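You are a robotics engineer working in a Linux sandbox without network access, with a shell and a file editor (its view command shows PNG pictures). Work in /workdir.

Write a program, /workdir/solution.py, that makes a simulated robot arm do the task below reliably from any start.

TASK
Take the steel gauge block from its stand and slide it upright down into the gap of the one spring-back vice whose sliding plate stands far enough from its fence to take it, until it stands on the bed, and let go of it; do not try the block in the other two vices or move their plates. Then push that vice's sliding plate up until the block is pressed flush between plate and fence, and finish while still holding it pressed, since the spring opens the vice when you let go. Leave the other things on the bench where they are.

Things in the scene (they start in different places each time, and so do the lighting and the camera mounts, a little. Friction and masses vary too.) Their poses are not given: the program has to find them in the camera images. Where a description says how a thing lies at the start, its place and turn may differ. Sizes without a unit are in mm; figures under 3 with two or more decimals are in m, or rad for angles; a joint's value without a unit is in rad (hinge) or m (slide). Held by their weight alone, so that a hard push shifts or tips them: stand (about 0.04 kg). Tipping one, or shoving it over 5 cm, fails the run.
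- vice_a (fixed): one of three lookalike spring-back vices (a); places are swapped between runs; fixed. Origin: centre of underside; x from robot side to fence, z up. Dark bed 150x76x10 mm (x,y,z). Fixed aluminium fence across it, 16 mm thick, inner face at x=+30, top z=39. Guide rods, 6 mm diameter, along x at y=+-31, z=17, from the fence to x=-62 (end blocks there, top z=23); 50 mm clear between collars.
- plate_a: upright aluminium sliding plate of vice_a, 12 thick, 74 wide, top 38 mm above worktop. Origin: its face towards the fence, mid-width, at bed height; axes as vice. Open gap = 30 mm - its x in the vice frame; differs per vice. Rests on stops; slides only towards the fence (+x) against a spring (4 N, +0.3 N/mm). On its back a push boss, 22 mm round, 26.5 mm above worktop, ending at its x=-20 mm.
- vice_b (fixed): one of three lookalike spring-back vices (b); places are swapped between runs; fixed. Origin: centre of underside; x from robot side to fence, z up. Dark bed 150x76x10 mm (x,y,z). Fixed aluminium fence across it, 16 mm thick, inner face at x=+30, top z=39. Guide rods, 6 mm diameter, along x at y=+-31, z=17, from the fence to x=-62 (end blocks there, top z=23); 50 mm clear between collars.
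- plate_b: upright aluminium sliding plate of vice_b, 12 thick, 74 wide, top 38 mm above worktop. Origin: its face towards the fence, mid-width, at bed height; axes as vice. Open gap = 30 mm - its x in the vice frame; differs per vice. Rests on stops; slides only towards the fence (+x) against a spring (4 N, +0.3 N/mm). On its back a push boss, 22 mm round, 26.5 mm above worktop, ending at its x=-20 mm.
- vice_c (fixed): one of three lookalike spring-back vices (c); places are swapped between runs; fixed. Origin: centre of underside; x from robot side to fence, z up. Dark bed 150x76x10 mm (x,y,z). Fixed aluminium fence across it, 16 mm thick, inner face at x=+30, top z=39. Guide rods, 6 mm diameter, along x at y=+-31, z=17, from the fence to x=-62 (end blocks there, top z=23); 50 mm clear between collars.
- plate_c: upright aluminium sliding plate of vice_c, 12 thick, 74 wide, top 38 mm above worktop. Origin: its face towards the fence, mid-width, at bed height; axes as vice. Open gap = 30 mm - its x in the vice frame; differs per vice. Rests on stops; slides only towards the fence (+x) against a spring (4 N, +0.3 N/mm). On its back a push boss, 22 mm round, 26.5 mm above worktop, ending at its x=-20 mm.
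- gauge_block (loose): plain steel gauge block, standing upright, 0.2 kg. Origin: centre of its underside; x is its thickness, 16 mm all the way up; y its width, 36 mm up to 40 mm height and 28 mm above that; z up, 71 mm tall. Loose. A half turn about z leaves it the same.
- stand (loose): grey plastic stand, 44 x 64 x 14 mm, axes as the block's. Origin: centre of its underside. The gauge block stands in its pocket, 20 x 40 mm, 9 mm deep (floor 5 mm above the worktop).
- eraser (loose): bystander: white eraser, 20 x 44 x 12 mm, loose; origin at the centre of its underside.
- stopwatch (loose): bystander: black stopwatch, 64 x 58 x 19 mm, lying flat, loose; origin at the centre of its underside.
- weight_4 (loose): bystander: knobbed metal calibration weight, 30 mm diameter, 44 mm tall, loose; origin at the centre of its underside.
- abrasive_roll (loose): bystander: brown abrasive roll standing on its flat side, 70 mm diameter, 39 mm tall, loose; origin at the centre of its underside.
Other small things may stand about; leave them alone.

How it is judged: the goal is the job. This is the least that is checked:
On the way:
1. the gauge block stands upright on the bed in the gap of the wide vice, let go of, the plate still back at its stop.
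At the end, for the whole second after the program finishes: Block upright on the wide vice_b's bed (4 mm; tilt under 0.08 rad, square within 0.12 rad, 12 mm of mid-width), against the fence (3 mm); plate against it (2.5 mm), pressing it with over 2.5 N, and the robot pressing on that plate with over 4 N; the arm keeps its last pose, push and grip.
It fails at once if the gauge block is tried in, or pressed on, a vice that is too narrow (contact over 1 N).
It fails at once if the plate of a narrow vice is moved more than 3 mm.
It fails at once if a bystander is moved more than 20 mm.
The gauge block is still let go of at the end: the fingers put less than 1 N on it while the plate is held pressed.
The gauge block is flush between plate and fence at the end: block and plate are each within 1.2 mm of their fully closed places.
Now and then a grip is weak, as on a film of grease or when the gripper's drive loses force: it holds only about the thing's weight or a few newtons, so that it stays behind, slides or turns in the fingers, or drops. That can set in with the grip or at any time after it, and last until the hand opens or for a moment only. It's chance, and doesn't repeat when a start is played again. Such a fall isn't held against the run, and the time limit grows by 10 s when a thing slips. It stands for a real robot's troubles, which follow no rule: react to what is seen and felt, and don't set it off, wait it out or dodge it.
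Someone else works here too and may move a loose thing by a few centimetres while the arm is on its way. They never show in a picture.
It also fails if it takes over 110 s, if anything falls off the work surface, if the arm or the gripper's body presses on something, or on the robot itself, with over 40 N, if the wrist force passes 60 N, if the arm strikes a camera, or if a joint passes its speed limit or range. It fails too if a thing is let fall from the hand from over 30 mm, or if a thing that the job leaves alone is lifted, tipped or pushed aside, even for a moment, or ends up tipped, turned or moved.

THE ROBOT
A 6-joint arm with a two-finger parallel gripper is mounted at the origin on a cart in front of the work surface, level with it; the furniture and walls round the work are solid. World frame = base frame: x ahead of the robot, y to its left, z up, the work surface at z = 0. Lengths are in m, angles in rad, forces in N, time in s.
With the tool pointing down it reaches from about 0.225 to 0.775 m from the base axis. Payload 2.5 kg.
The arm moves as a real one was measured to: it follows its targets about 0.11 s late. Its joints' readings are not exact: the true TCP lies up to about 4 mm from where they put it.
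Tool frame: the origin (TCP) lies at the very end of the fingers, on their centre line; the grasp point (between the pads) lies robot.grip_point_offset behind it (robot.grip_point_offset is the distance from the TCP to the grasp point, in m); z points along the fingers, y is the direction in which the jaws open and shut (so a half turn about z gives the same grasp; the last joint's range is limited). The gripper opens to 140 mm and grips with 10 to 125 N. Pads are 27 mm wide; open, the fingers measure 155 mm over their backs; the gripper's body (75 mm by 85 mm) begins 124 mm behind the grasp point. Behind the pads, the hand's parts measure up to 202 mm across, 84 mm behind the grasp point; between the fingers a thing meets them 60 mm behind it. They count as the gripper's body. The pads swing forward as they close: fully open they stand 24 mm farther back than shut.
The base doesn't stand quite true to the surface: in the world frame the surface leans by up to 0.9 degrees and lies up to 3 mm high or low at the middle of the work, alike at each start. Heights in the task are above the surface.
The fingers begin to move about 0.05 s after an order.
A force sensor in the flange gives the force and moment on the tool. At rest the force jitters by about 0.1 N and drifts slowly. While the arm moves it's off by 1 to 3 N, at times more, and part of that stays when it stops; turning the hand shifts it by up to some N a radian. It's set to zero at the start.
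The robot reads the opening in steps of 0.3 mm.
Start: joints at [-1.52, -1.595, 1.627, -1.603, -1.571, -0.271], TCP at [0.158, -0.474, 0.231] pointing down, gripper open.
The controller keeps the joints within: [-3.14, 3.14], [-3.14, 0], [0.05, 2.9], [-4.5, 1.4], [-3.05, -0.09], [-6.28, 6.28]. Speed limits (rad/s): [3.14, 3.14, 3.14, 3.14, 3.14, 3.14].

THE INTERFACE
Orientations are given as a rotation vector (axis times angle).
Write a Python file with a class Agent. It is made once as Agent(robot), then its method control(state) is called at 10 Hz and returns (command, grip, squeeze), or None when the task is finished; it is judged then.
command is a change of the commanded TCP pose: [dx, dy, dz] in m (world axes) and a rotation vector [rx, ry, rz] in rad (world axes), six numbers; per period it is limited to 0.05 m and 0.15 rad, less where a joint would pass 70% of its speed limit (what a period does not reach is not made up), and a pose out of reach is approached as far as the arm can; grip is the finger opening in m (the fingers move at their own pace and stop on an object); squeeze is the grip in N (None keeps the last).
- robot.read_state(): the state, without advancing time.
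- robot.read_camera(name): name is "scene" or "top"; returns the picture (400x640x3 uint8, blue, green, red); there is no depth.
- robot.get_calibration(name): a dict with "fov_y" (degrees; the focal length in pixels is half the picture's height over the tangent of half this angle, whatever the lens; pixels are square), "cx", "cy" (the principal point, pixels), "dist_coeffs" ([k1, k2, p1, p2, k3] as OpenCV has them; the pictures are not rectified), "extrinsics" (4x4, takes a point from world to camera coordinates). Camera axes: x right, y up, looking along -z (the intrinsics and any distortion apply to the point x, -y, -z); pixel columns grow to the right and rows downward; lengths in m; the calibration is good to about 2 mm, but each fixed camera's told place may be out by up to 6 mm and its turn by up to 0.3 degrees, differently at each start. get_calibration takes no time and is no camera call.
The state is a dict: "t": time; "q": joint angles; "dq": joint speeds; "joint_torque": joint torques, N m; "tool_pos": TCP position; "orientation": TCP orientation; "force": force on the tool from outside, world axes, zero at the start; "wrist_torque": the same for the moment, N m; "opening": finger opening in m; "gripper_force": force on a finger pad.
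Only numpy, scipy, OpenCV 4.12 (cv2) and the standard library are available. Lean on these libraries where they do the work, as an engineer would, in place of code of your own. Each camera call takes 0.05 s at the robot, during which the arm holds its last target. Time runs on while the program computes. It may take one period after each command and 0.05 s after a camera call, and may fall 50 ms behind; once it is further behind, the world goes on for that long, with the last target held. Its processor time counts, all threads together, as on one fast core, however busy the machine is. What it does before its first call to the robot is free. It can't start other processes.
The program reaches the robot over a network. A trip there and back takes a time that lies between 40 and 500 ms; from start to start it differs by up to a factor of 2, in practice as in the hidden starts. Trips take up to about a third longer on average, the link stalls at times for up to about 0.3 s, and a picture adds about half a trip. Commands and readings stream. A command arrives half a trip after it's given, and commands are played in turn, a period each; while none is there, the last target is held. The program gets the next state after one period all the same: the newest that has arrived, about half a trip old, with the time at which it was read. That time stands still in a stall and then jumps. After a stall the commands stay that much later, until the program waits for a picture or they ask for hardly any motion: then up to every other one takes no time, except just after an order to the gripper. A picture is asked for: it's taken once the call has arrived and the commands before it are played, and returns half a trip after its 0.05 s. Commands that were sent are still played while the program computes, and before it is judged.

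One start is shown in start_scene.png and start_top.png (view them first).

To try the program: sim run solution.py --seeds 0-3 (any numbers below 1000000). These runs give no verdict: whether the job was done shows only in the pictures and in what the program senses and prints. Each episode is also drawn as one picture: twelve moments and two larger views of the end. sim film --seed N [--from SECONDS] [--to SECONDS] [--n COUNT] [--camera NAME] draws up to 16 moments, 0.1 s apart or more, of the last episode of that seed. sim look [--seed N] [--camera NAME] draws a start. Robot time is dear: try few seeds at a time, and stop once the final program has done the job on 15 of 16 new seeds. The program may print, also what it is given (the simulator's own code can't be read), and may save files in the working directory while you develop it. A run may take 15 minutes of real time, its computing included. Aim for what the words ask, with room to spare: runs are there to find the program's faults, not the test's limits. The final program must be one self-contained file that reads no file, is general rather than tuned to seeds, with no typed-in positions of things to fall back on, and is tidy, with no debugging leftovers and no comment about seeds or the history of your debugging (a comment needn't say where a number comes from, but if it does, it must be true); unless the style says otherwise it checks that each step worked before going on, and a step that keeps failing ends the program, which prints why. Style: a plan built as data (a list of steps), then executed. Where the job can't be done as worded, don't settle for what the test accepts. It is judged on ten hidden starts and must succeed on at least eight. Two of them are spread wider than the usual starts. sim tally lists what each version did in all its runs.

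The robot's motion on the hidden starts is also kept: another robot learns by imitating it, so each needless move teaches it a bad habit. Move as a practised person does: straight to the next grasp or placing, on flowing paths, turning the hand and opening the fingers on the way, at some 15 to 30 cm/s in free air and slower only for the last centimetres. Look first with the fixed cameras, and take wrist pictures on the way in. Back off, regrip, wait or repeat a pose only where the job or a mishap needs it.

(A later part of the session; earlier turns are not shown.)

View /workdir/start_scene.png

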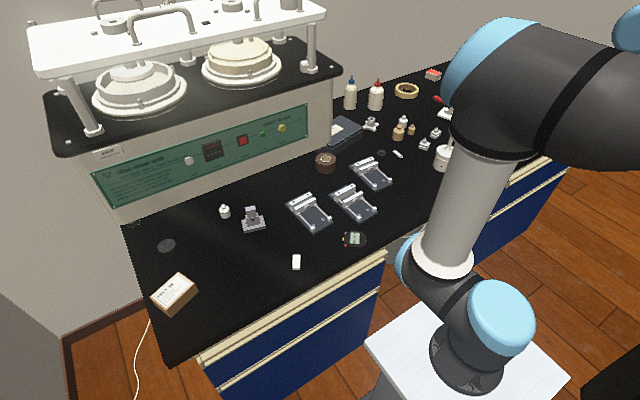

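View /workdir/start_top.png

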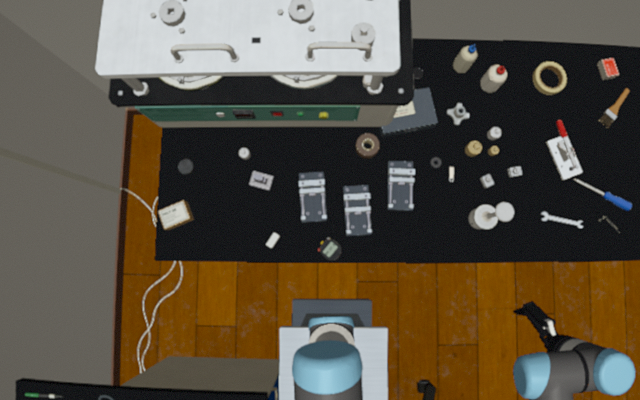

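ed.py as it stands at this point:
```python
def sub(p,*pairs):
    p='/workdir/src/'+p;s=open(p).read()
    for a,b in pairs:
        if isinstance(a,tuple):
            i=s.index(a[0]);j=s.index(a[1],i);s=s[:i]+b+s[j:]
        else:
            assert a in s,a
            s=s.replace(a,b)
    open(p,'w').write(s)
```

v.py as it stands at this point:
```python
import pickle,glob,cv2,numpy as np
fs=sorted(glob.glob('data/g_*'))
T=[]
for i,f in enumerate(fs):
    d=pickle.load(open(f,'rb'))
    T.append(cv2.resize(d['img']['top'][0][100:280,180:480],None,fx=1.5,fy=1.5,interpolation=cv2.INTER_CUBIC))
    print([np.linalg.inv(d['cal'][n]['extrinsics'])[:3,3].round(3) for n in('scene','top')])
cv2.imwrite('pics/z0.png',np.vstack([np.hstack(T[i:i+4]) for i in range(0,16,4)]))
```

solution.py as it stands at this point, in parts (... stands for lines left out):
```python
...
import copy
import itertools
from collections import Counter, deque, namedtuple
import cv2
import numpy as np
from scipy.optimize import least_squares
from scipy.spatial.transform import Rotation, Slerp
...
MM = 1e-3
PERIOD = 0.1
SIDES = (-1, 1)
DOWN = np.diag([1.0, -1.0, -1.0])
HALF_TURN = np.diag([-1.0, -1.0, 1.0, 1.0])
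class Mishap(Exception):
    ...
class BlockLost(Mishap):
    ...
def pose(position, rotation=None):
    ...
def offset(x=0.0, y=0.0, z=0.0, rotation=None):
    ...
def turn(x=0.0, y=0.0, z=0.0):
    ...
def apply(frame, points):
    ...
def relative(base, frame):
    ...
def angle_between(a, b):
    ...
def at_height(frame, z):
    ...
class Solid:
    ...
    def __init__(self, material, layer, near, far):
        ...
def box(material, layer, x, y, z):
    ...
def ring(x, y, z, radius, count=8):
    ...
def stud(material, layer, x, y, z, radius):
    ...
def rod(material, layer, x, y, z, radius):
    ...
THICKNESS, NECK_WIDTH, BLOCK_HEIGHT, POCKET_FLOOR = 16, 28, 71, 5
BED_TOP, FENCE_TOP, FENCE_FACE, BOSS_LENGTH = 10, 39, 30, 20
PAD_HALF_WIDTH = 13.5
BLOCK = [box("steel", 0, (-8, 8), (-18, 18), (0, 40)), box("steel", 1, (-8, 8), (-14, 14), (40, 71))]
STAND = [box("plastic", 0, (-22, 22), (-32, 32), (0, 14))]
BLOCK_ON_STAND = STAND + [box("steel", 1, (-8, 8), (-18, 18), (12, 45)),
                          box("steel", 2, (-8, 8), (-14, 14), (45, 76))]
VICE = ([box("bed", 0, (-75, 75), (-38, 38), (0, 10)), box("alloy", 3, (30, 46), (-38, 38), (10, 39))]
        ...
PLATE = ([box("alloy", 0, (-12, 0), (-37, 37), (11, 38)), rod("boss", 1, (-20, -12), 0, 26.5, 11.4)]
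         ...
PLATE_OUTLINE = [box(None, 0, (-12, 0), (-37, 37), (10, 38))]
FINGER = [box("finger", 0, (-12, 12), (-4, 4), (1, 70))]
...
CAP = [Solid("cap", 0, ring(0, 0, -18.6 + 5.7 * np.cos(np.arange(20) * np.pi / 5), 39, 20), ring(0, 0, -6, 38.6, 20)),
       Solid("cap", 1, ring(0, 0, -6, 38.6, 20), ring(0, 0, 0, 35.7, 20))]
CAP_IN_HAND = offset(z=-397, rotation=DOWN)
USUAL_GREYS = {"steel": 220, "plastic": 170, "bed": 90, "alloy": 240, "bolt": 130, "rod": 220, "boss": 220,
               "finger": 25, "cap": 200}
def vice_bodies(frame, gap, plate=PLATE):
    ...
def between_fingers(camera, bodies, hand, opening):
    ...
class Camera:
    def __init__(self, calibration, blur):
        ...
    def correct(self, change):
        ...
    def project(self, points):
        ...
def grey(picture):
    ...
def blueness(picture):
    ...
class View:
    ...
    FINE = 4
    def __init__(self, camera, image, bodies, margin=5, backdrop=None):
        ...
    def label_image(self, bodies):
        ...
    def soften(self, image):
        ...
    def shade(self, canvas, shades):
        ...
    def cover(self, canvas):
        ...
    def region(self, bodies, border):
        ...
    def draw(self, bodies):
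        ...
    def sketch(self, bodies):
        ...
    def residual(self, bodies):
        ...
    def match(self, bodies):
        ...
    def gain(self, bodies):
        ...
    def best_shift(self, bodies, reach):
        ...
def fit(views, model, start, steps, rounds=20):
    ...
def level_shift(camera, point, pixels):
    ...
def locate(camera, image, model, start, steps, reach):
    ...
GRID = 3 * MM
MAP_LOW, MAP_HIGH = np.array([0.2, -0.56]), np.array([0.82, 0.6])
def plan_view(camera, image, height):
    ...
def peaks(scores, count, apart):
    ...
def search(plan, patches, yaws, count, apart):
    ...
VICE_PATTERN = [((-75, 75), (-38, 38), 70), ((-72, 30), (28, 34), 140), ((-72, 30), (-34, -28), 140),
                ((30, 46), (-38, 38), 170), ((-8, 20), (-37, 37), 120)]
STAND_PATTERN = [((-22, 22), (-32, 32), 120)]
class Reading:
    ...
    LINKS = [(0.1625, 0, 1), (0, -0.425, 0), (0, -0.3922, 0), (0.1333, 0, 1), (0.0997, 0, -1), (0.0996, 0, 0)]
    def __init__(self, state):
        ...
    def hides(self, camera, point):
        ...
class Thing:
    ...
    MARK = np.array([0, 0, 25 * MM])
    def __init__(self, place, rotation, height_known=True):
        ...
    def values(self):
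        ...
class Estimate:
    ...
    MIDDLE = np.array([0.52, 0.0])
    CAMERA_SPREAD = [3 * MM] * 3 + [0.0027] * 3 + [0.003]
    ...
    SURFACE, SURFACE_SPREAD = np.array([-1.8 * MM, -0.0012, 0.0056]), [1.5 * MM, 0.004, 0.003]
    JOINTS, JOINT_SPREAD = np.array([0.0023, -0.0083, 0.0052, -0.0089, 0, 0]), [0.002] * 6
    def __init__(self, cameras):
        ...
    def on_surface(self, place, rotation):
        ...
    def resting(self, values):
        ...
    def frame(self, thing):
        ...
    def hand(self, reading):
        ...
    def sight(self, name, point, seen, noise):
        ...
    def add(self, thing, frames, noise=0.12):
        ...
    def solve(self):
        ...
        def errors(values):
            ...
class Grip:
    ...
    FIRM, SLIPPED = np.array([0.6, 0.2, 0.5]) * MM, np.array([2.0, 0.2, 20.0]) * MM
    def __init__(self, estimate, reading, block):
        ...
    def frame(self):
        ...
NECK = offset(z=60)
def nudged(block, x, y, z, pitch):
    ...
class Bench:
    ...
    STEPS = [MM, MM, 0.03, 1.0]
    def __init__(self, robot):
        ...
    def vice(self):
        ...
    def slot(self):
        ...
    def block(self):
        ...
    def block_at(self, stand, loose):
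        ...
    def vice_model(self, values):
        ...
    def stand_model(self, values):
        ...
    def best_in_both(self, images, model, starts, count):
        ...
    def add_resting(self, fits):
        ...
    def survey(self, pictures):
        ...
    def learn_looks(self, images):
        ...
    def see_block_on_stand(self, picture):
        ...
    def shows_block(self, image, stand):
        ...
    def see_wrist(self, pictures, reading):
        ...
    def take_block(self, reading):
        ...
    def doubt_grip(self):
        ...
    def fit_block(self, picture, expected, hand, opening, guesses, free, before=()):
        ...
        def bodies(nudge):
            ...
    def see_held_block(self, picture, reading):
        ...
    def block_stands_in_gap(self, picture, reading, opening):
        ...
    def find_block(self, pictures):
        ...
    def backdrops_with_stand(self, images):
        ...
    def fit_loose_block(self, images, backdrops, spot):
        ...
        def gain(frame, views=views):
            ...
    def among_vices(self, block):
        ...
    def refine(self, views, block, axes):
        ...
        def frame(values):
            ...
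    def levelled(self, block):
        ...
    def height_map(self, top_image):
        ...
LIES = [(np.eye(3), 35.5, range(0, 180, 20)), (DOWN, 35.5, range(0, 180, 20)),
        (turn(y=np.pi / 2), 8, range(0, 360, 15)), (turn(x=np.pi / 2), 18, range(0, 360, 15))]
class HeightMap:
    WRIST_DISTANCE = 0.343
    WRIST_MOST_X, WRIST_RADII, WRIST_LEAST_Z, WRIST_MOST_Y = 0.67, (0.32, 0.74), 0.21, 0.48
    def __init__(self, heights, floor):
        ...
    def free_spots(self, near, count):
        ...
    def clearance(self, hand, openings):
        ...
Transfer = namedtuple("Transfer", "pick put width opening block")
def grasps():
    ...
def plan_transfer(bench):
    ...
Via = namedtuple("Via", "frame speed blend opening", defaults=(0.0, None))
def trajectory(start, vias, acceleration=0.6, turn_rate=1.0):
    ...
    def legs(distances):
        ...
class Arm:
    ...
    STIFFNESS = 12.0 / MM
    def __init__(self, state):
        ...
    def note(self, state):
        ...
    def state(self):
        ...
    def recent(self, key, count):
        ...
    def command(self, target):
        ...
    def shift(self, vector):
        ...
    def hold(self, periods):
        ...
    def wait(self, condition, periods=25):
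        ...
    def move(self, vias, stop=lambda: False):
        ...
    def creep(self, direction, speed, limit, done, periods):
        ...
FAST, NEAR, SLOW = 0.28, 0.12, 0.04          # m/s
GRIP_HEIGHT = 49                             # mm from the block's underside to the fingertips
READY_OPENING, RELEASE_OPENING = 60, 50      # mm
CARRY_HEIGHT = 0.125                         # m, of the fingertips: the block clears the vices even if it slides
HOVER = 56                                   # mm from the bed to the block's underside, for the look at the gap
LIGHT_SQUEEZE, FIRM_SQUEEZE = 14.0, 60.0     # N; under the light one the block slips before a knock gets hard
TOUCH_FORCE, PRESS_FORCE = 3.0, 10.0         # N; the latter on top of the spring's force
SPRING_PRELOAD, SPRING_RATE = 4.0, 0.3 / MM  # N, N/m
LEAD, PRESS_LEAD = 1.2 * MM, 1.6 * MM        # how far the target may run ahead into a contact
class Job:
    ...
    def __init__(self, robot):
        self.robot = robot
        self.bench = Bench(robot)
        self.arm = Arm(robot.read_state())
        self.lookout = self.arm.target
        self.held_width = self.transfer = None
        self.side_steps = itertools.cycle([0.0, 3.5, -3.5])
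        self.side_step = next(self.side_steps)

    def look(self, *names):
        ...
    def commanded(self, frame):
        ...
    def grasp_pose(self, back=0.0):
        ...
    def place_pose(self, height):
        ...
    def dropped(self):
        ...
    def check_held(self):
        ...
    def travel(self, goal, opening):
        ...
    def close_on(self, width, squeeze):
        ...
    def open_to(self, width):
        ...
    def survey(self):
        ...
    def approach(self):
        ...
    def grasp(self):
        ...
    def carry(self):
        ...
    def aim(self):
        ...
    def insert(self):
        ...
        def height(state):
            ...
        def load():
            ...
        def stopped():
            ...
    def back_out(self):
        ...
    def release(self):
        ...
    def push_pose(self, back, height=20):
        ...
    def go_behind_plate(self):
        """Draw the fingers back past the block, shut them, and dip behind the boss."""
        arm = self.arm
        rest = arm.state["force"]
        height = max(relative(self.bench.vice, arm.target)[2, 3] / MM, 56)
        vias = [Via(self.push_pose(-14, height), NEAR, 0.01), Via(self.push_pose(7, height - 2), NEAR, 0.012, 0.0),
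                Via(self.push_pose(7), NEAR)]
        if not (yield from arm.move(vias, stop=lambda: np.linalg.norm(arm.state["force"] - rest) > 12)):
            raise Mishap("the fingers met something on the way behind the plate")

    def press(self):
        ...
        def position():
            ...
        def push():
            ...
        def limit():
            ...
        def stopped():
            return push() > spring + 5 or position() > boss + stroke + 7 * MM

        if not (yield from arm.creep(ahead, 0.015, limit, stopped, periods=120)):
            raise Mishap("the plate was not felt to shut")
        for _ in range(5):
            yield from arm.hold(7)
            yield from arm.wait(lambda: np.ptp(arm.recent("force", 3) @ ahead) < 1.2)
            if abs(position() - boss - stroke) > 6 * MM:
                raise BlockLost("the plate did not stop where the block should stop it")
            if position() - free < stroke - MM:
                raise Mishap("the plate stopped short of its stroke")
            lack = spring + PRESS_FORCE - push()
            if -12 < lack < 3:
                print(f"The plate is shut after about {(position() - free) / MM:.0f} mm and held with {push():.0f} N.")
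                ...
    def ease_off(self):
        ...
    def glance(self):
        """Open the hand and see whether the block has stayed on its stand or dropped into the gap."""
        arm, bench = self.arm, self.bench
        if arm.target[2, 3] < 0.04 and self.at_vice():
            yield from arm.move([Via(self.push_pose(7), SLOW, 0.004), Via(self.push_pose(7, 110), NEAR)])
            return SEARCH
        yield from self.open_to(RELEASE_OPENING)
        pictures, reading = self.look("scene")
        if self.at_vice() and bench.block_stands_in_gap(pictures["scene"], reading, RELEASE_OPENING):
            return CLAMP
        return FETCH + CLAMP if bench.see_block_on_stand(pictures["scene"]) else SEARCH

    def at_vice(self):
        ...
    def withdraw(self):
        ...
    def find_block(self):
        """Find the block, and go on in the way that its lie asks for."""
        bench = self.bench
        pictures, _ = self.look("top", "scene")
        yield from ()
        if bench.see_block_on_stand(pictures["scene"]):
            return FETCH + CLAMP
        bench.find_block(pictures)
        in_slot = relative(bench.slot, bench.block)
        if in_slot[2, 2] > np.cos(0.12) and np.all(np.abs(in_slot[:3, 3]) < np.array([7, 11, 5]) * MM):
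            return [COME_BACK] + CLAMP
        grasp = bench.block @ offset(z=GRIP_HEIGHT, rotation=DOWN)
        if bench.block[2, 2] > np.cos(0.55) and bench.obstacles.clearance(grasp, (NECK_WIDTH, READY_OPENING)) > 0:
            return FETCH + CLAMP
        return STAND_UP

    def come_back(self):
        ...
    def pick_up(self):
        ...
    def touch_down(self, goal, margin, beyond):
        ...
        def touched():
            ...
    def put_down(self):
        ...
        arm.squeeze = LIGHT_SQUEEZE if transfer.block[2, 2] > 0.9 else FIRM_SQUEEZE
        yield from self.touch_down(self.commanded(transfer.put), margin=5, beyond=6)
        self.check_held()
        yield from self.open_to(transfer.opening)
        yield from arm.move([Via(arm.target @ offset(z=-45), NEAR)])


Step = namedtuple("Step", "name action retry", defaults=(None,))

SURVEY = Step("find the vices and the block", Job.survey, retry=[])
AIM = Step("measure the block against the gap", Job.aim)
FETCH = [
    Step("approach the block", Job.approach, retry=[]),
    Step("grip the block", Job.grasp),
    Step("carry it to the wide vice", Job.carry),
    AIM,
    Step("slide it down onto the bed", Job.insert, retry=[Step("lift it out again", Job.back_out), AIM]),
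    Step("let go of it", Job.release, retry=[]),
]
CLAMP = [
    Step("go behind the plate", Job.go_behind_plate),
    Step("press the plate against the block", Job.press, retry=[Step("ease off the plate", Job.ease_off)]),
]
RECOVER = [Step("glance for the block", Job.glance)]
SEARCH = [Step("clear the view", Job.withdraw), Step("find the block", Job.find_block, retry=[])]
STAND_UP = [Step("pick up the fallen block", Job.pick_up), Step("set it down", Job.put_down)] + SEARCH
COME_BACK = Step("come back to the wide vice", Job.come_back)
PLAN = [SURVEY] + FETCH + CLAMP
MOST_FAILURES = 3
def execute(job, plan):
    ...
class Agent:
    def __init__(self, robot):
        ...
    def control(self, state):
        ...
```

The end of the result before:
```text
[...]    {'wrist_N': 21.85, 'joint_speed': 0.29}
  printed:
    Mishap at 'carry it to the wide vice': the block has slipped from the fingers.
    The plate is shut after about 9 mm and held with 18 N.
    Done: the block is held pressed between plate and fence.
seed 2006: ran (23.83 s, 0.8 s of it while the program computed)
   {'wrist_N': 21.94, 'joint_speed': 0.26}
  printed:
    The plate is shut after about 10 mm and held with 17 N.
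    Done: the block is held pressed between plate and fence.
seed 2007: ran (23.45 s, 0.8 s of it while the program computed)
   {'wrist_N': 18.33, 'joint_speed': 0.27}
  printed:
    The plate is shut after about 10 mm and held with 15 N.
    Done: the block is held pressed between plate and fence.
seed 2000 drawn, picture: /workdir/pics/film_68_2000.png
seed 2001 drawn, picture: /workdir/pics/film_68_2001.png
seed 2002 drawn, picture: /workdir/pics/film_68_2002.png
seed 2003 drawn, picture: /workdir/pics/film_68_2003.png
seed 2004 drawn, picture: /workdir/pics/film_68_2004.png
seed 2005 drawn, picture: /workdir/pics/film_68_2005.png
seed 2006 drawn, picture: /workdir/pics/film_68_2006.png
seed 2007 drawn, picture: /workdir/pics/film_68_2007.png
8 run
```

```bash
cd /workdir; python3 - <<'E'
from ed import sub
sub('e_job.py',('''The plate is shut after about {(position() - free) / MM:.0f} mm and held with''','''The plate has gone its whole stroke and is held with'''),
('''        return STAND_UP
''','''        if self.stand_ups >= MOST_FAILURES:
            raise Mishap("the block will not stay upright")
        self.stand_ups += 1
        return STAND_UP
'''),('''self.transfer = None
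''','''self.transfer = None
        self.stand_ups, self.behind_plate = 0, False
'''),('''        if arm.target[2, 3] < 0.04 and self.at_vice():
''','''        if self.behind_plate:
            self.behind_plate = False
'''),('''on the way behind the plate")
''','''on the way behind the plate")
        self.behind_plate = True
'''),('''Step = namedtuple(''','''# After a mishap, a step's retry steps are run and then the step again; a lost block leads to RECOVER.
Step = namedtuple('''))
E
ls src; cat src/*.py > solution.py; grep -nE "^(class|def) " solution.py | cut -d: -f2 | sort | uniq -d; grep -niE "seed|pickle|open\(|debug" solution.py; sim run solution.py --seeds 3000-3007 | sed 's/peaks.*limit)://' | grep -v printed;  sim run solution.py --seeds 3008-3015 | sed 's/peaks.*limit)://'| grep -v printed
python3 - <<'E'
import cv2,glob,numpy as np
T=[]
for s in range(3000,3016):
    im=cv2.imread(glob.glob(f'pics/film_*_{s}.png')[0])[790:1050,690:1050];im=cv2.resize(im,None,fx=1.35,fy=1.35,interpolation=2);cv2.putText(im,str(s),(5,20),0,.7,(0,255,255),2);T.append(im)
cv2.imwrite('pics/z0.png',np.vstack([np.hstack(T[i:i+4]) for i in range(0,16,4)]))
E
```

View /workdir/pics/z0.png

```text
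a_vision.py
b_est.py
c_rec.py
d_arm.py
e_job.py
seed 3000: ran (21.13 s, 0.75 s of it while the program computed)
   {'wrist_N': 16.93, 'joint_speed': 0.27}
    The plate has gone its whole stroke and is held with 15 N.
    Done: the block is held pressed between plate and fence.
seed 3001: ran (23.0 s, 0.83 s of it while the program computed)
   {'wrist_N': 23.59, 'joint_speed': 0.25}
    The plate has gone its whole stroke and is held with 19 N.
    Done: the block is held pressed between plate and fence.
seed 3002: ran (27.5 s, 0.9 s of it while the program computed)
   {'wrist_N': 23.55, 'joint_speed': 0.39}
    Mishap at 'carry it to the wide vice': the block has slipped from the fingers.
    The plate has gone its whole stroke and is held with 18 N.
    Done: the block is held pressed between plate and fence.
seed 3003: ran (20.06 s, 0.77 s of it while the program computed)
   {'wrist_N': 26.01, 'joint_speed': 0.43}
    The plate has gone its whole stroke and is held with 20 N.
    Done: the block is held pressed between plate and fence.
seed 3004: ran (21.54 s, 0.88 s of it while the program computed)
   {'wrist_N': 23.6, 'joint_speed': 0.26}
    The plate has gone its whole stroke and is held with 19 N.
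    Done: the block is held pressed between plate and fence.
seed 3005: ran (28.15 s, 0.91 s of it while the program computed)
   {'wrist_N': 18.55, 'joint_speed': 0.29}
    Mishap at 'carry it to the wide vice': the block has slipped from the fingers.
    The plate has gone its whole stroke and is held with 14 N.
    Done: the block is held pressed between plate and fence.
seed 3006: ran (22.11 s, 0.78 s of it while the program computed)
   {'wrist_N': 18.41, 'joint_speed': 0.27}
    The plate has gone its whole stroke and is held with 17 N.
    Done: the block is held pressed between plate and fence.
seed 3007: ran (23.75 s, 0.81 s of it while the program computed)
   {'wrist_N': 22.95, 'joint_speed': 0.29}
    The plate has gone its whole stroke and is held with 18 N.
    Done: the block is held pressed between plate and fence.
seed 3000 drawn, picture: /workdir/pics/film_76_3000.png
seed 3001 drawn, picture: /workdir/pics/film_76_3001.png
seed 3002 drawn, picture: /workdir/pics/film_76_3002.png
seed 3003 drawn, picture: /workdir/pics/film_76_3003.png
seed 3004 drawn, picture: /workdir/pics/film_76_3004.png
seed 3005 drawn, picture: /workdir/pics/film_76_3005.png
seed 3006 drawn, picture: /workdir/pics/film_76_3006.png
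seed 3007 drawn, picture: /workdir/pics/film_76_3007.png
8 run
seed 3008: ran (21.87 s, 0.84 s of it while the program computed)
   {'wrist_N': 20.85, 'joint_speed': 0.27}
    The plate has gone its whole stroke and is held with 16 N.
    Done: the block is held pressed between plate and fence.
seed 3009: ran (22.04 s, 0.85 s of it while the program computed)
   {'wrist_N': 21.01, 'joint_speed': 0.35}
    The plate has gone its whole stroke and is held with 17 N.
    Done: the block is held pressed between plate and fence.
seed 3010: ran (19.6 s, 0.83 s of it while the program computed)
   {'wrist_N': 21.95, 'joint_speed': 0.29}
    The plate has gone its whole stroke and is held with 17 N.
    Done: the block is held pressed between plate and fence.
seed 3011: ran (32.17 s, 0.99 s of it while the program computed)
   {'wrist_N': 18.77, 'joint_speed': 0.26}
    Mishap at 'carry it to the wide vice': the block has slipped from the fingers.
    The plate has gone its whole stroke and is held with 16 N.
    Done: the block is held pressed between plate and fence.
seed 3012: ran (20.93 s, 0.82 s of it while the program computed)
   {'wrist_N': 23.03, 'joint_speed': 0.26}
    The plate has gone its whole stroke and is held with 18 N.
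    Done: the block is held pressed between plate and fence.
seed 3013: ran (19.77 s, 0.83 s of it while the program computed)
   {'wrist_N': 22.7, 'joint_speed': 0.25}
    The plate has gone its whole stroke and is held with 18 N.
    Done: the block is held pressed between plate and fence.
seed 3014: ran (20.02 s, 0.81 s of it while the program computed)
   {'wrist_N': 39.44, 'joint_speed': 0.27}
    The plate has gone its whole stroke and is held with 16 N.
    Done: the block is held pressed between plate and fence.
seed 3015: ran (25.68 s, 1.07 s of it while the program computed)
   {'wrist_N': 24.01, 'joint_speed': 0.39}
    Mishap at 'carry it to the wide vice': the block has slipped from the fingers.
    The plate has gone its whole stroke and is held with 19 N.
    Done: the block is held pressed between plate and fence.
seed 3008 drawn, picture: /workdir/pics/film_84_3008.png
seed 3009 drawn, picture: /workdir/pics/film_84_3009.png
seed 3010 drawn, picture: /workdir/pics/film_84_3010.png
seed 3011 drawn, picture: /workdir/pics/film_84_3011.png
seed 3012 drawn, picture: /workdir/pics/film_84_3012.png
seed 3013 drawn, picture: /workdir/pics/film_84_3013.png
seed 3014 drawn, picture: /workdir/pics/film_84_3014.png
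seed 3015 drawn, picture: /workdir/pics/film_84_3015.png
8 run
```

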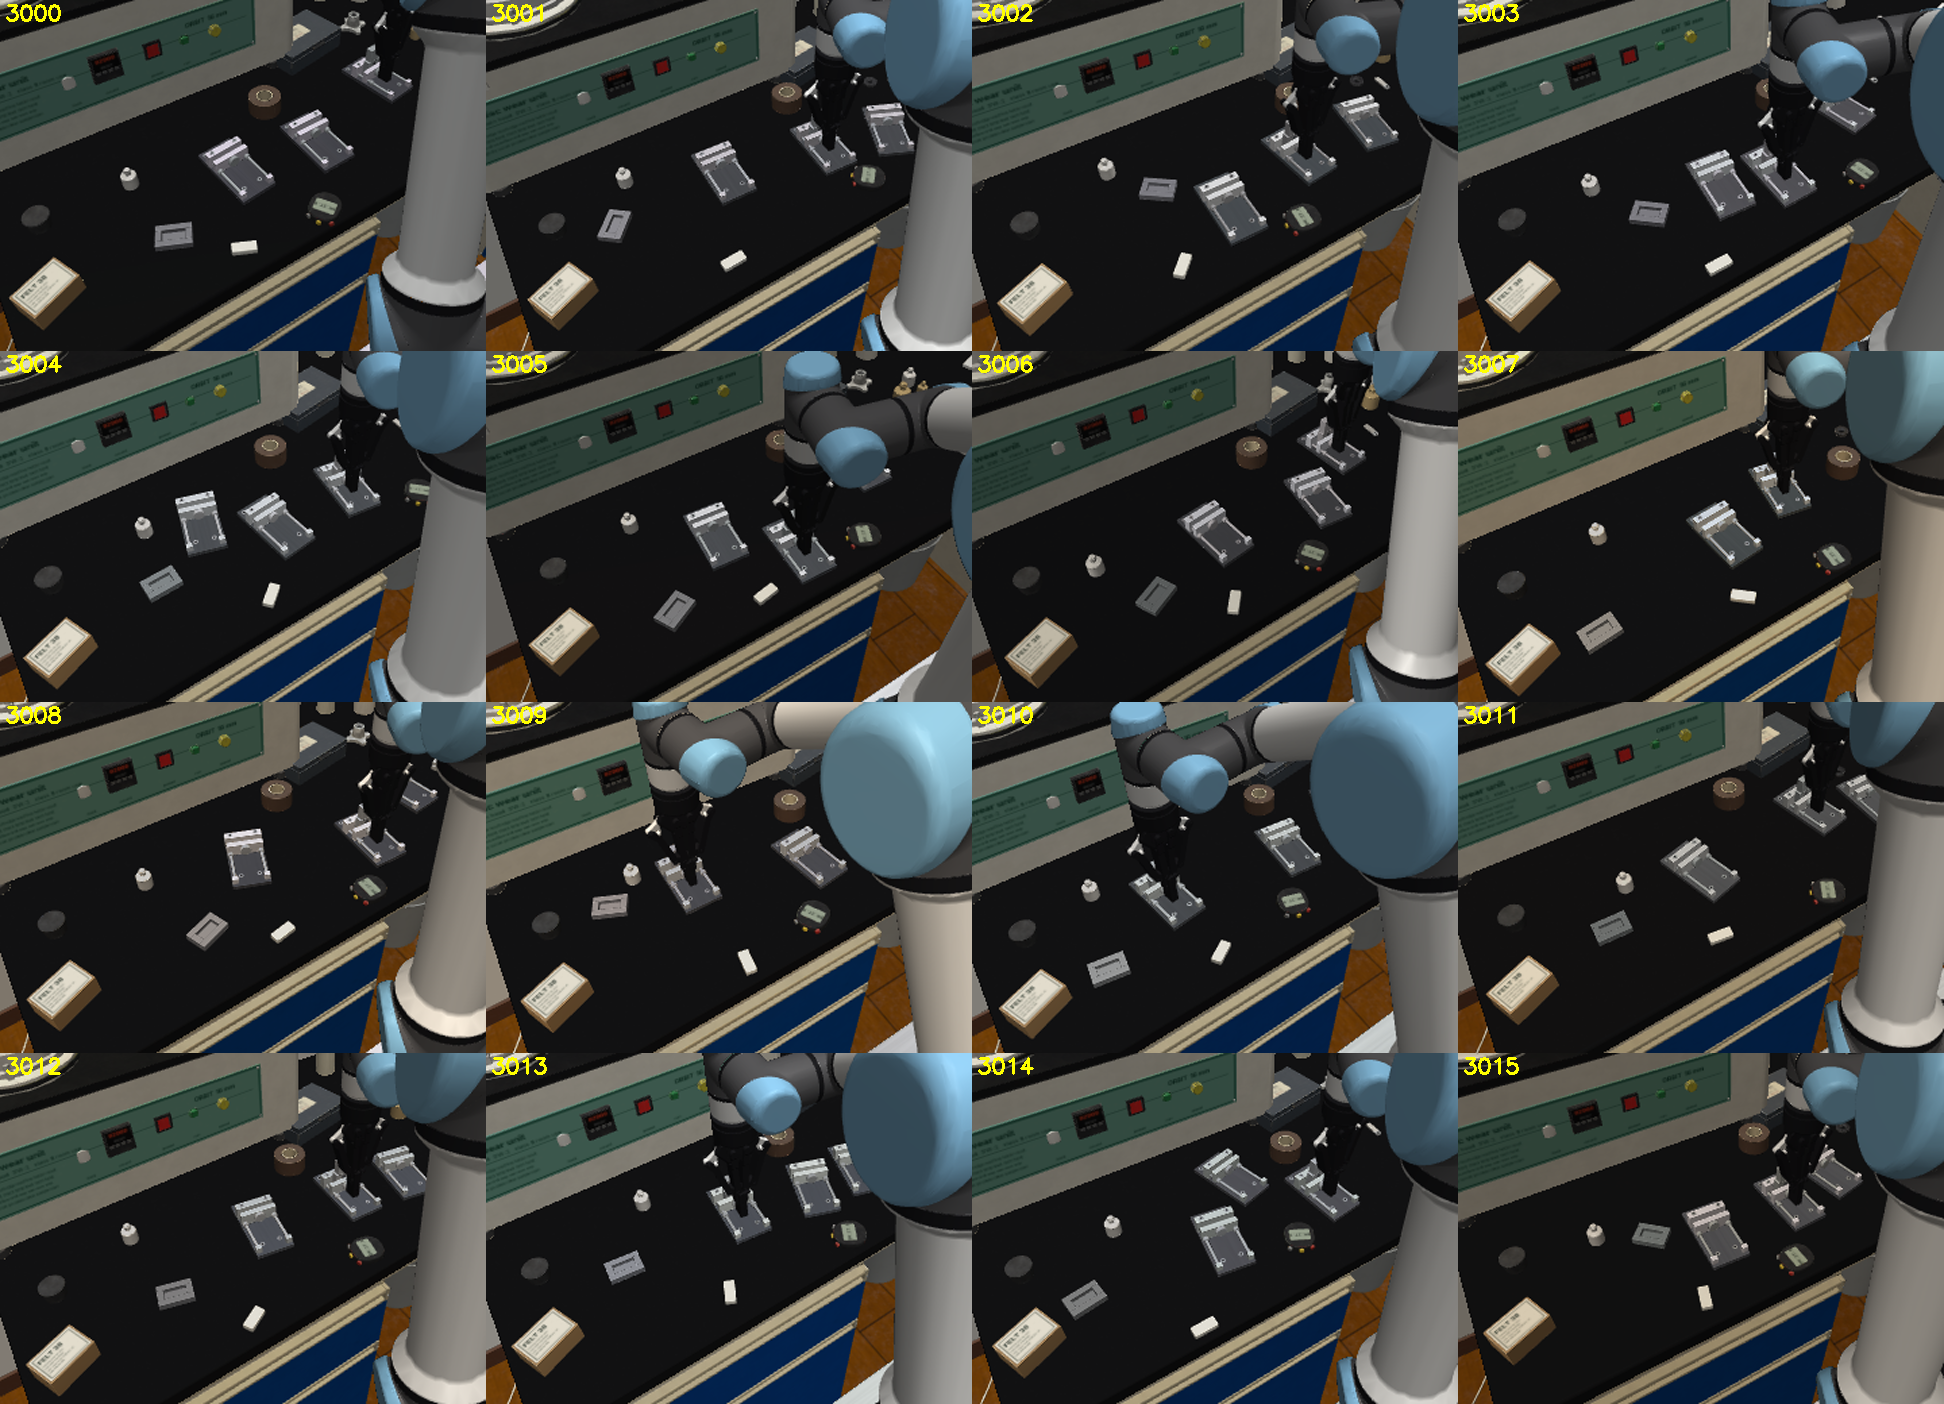

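```bash
cd /workdir; p=$(sim film --seed 3014 --from 7 --to 16 --n 12 --camera scene | sed 's/picture: //'); cp $p pics/z0.png; sim tally
```

View /workdir/pics/z0.png

```text
versions 1-1: 2 runs
version 2, grab.py: 14 runs, on seeds 2-15; peak wrist force 0 N, highest fall 0 mm, largest shift of a thing to be left alone 0 mm
version 3, e.py: 4 runs, on seeds 0-3; peak wrist force 5 N, highest fall 0 mm, largest shift of a thing to be left alone 0 mm
version 4, e.py: 1 runs, on seeds 0; peak wrist force 42 N, highest fall 0 mm, largest shift of a thing to be left alone 0 mm
version 5, e.py: 6 runs, on seeds 4-9; peak wrist force 20 N, highest fall 0 mm, largest shift of a thing to be left alone 0 mm
version 6, e.py: 12 runs, on seeds 10-21; peak wrist force 62 N, highest fall 0 mm, largest shift of a thing to be left alone 2 mm
version 7, e.py: 4 runs, on seeds 18-21; peak wrist force 21 N, highest fall 0 mm, largest shift of a thing to be left alone 0 mm
version 8, ed_run.py: 4 runs, on seeds 30-33; peak wrist force 22 N, highest fall 50 mm, largest shift of a thing to be left alone 14 mm
version 9, e.py: 8 runs, on seeds 100-107; peak wrist force 24 N, highest fall 0 mm, largest shift of a thing to be left alone 1 mm
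version 10, ed_run.py: 2 runs, on seeds 40-41; peak wrist force 31 N, highest fall 0 mm, largest shift of a thing to be left alone 0 mm
version 11, ed_run.py: 3 runs, on seeds 42-44; peak wrist force 54 N, highest fall 34 mm, largest shift of a thing to be left alone 1 mm
version 12, solution.py: 8 runs, on seeds 2000-2007; peak wrist force 24 N, highest fall 0 mm, largest shift of a thing to be left alone 1 mm
version 13, solution.py as it stands: 16 runs, on seeds 3000-3015; peak wrist force 39 N, highest fall 0 mm, largest shift of a thing to be left alone 4 mm
```

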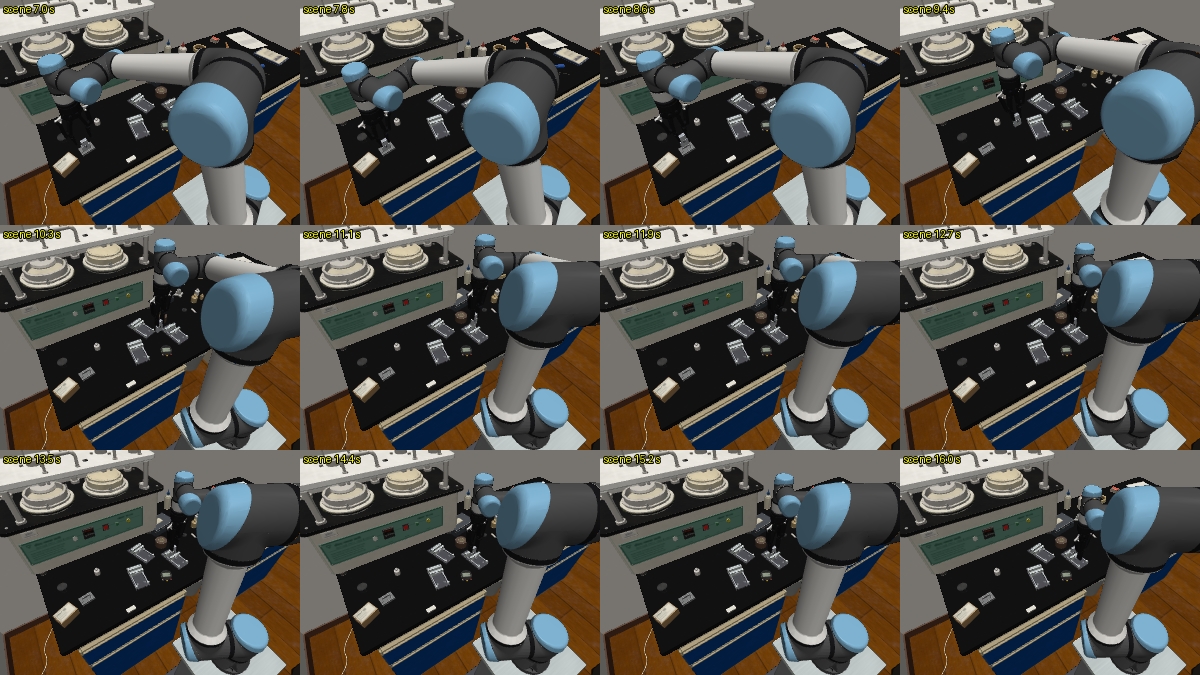

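```bash
cd /workdir; python3 - <<'E'
import cv2,glob,numpy as np
T=[]
for s in range(3000,3016):
    im=cv2.imread(glob.glob(f'pics/film_*_{s}.png')[0],0);a,b=im[:225,:300],im[450:675,900:1200]
    im=cv2.resize(np.dstack([b,b,a])[60:190,45:225],None,fx=2.7,fy=2.7,interpolation=2);cv2.putText(im,str(s),(5,20),0,.7,(0,255,255),2);T.append(im)
cv2.imwrite('pics/z0.png',np.vstack([np.hstack(T[i:i+4]) for i in range(0,16,4)]))
E
```

View /workdir/pics/z0.png

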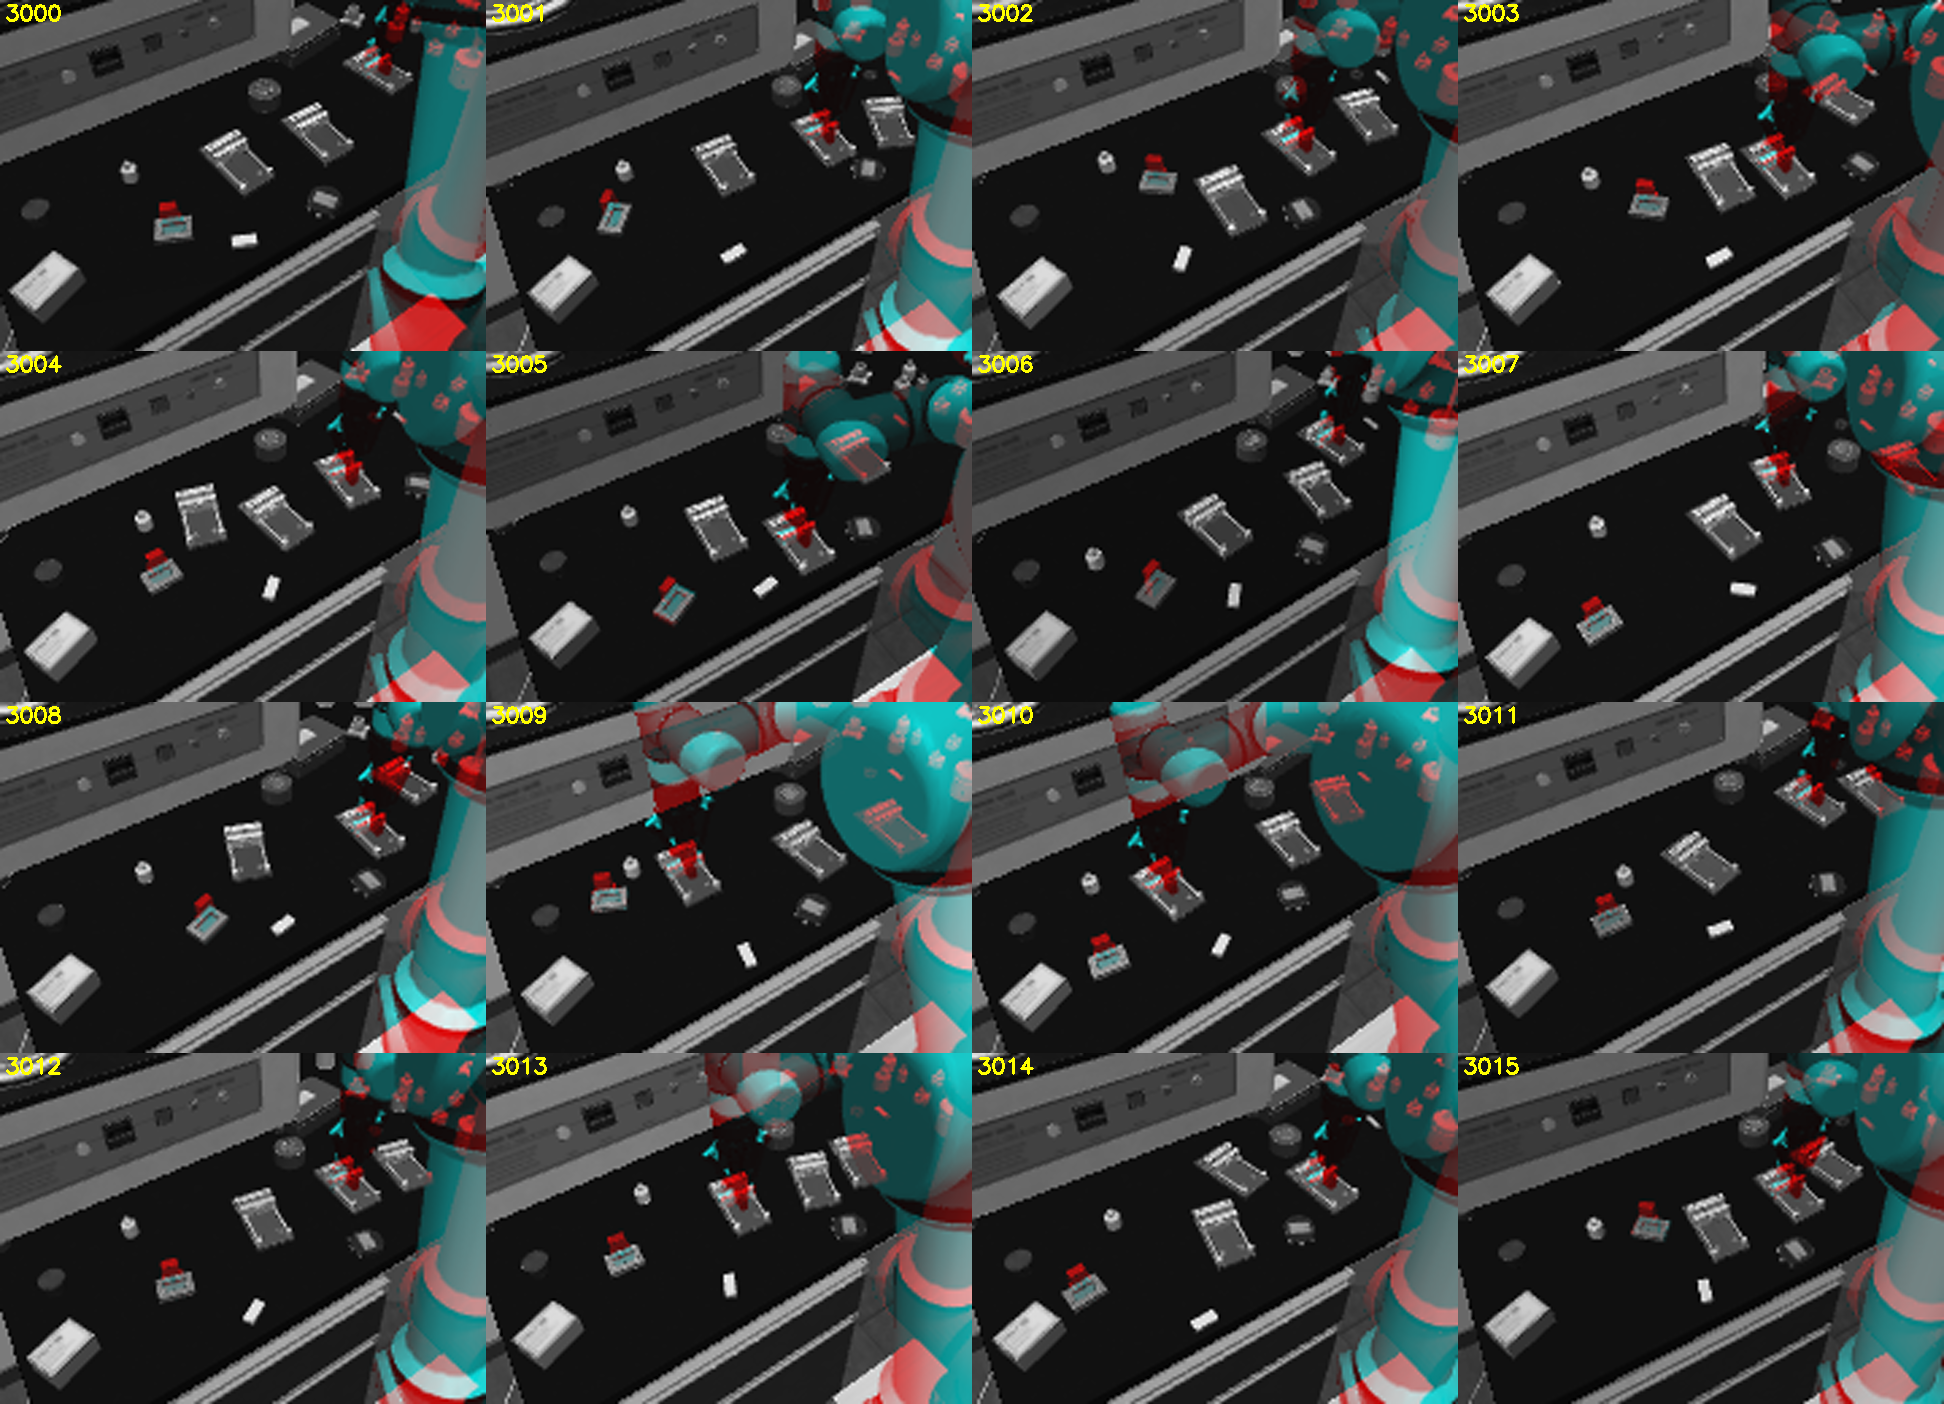

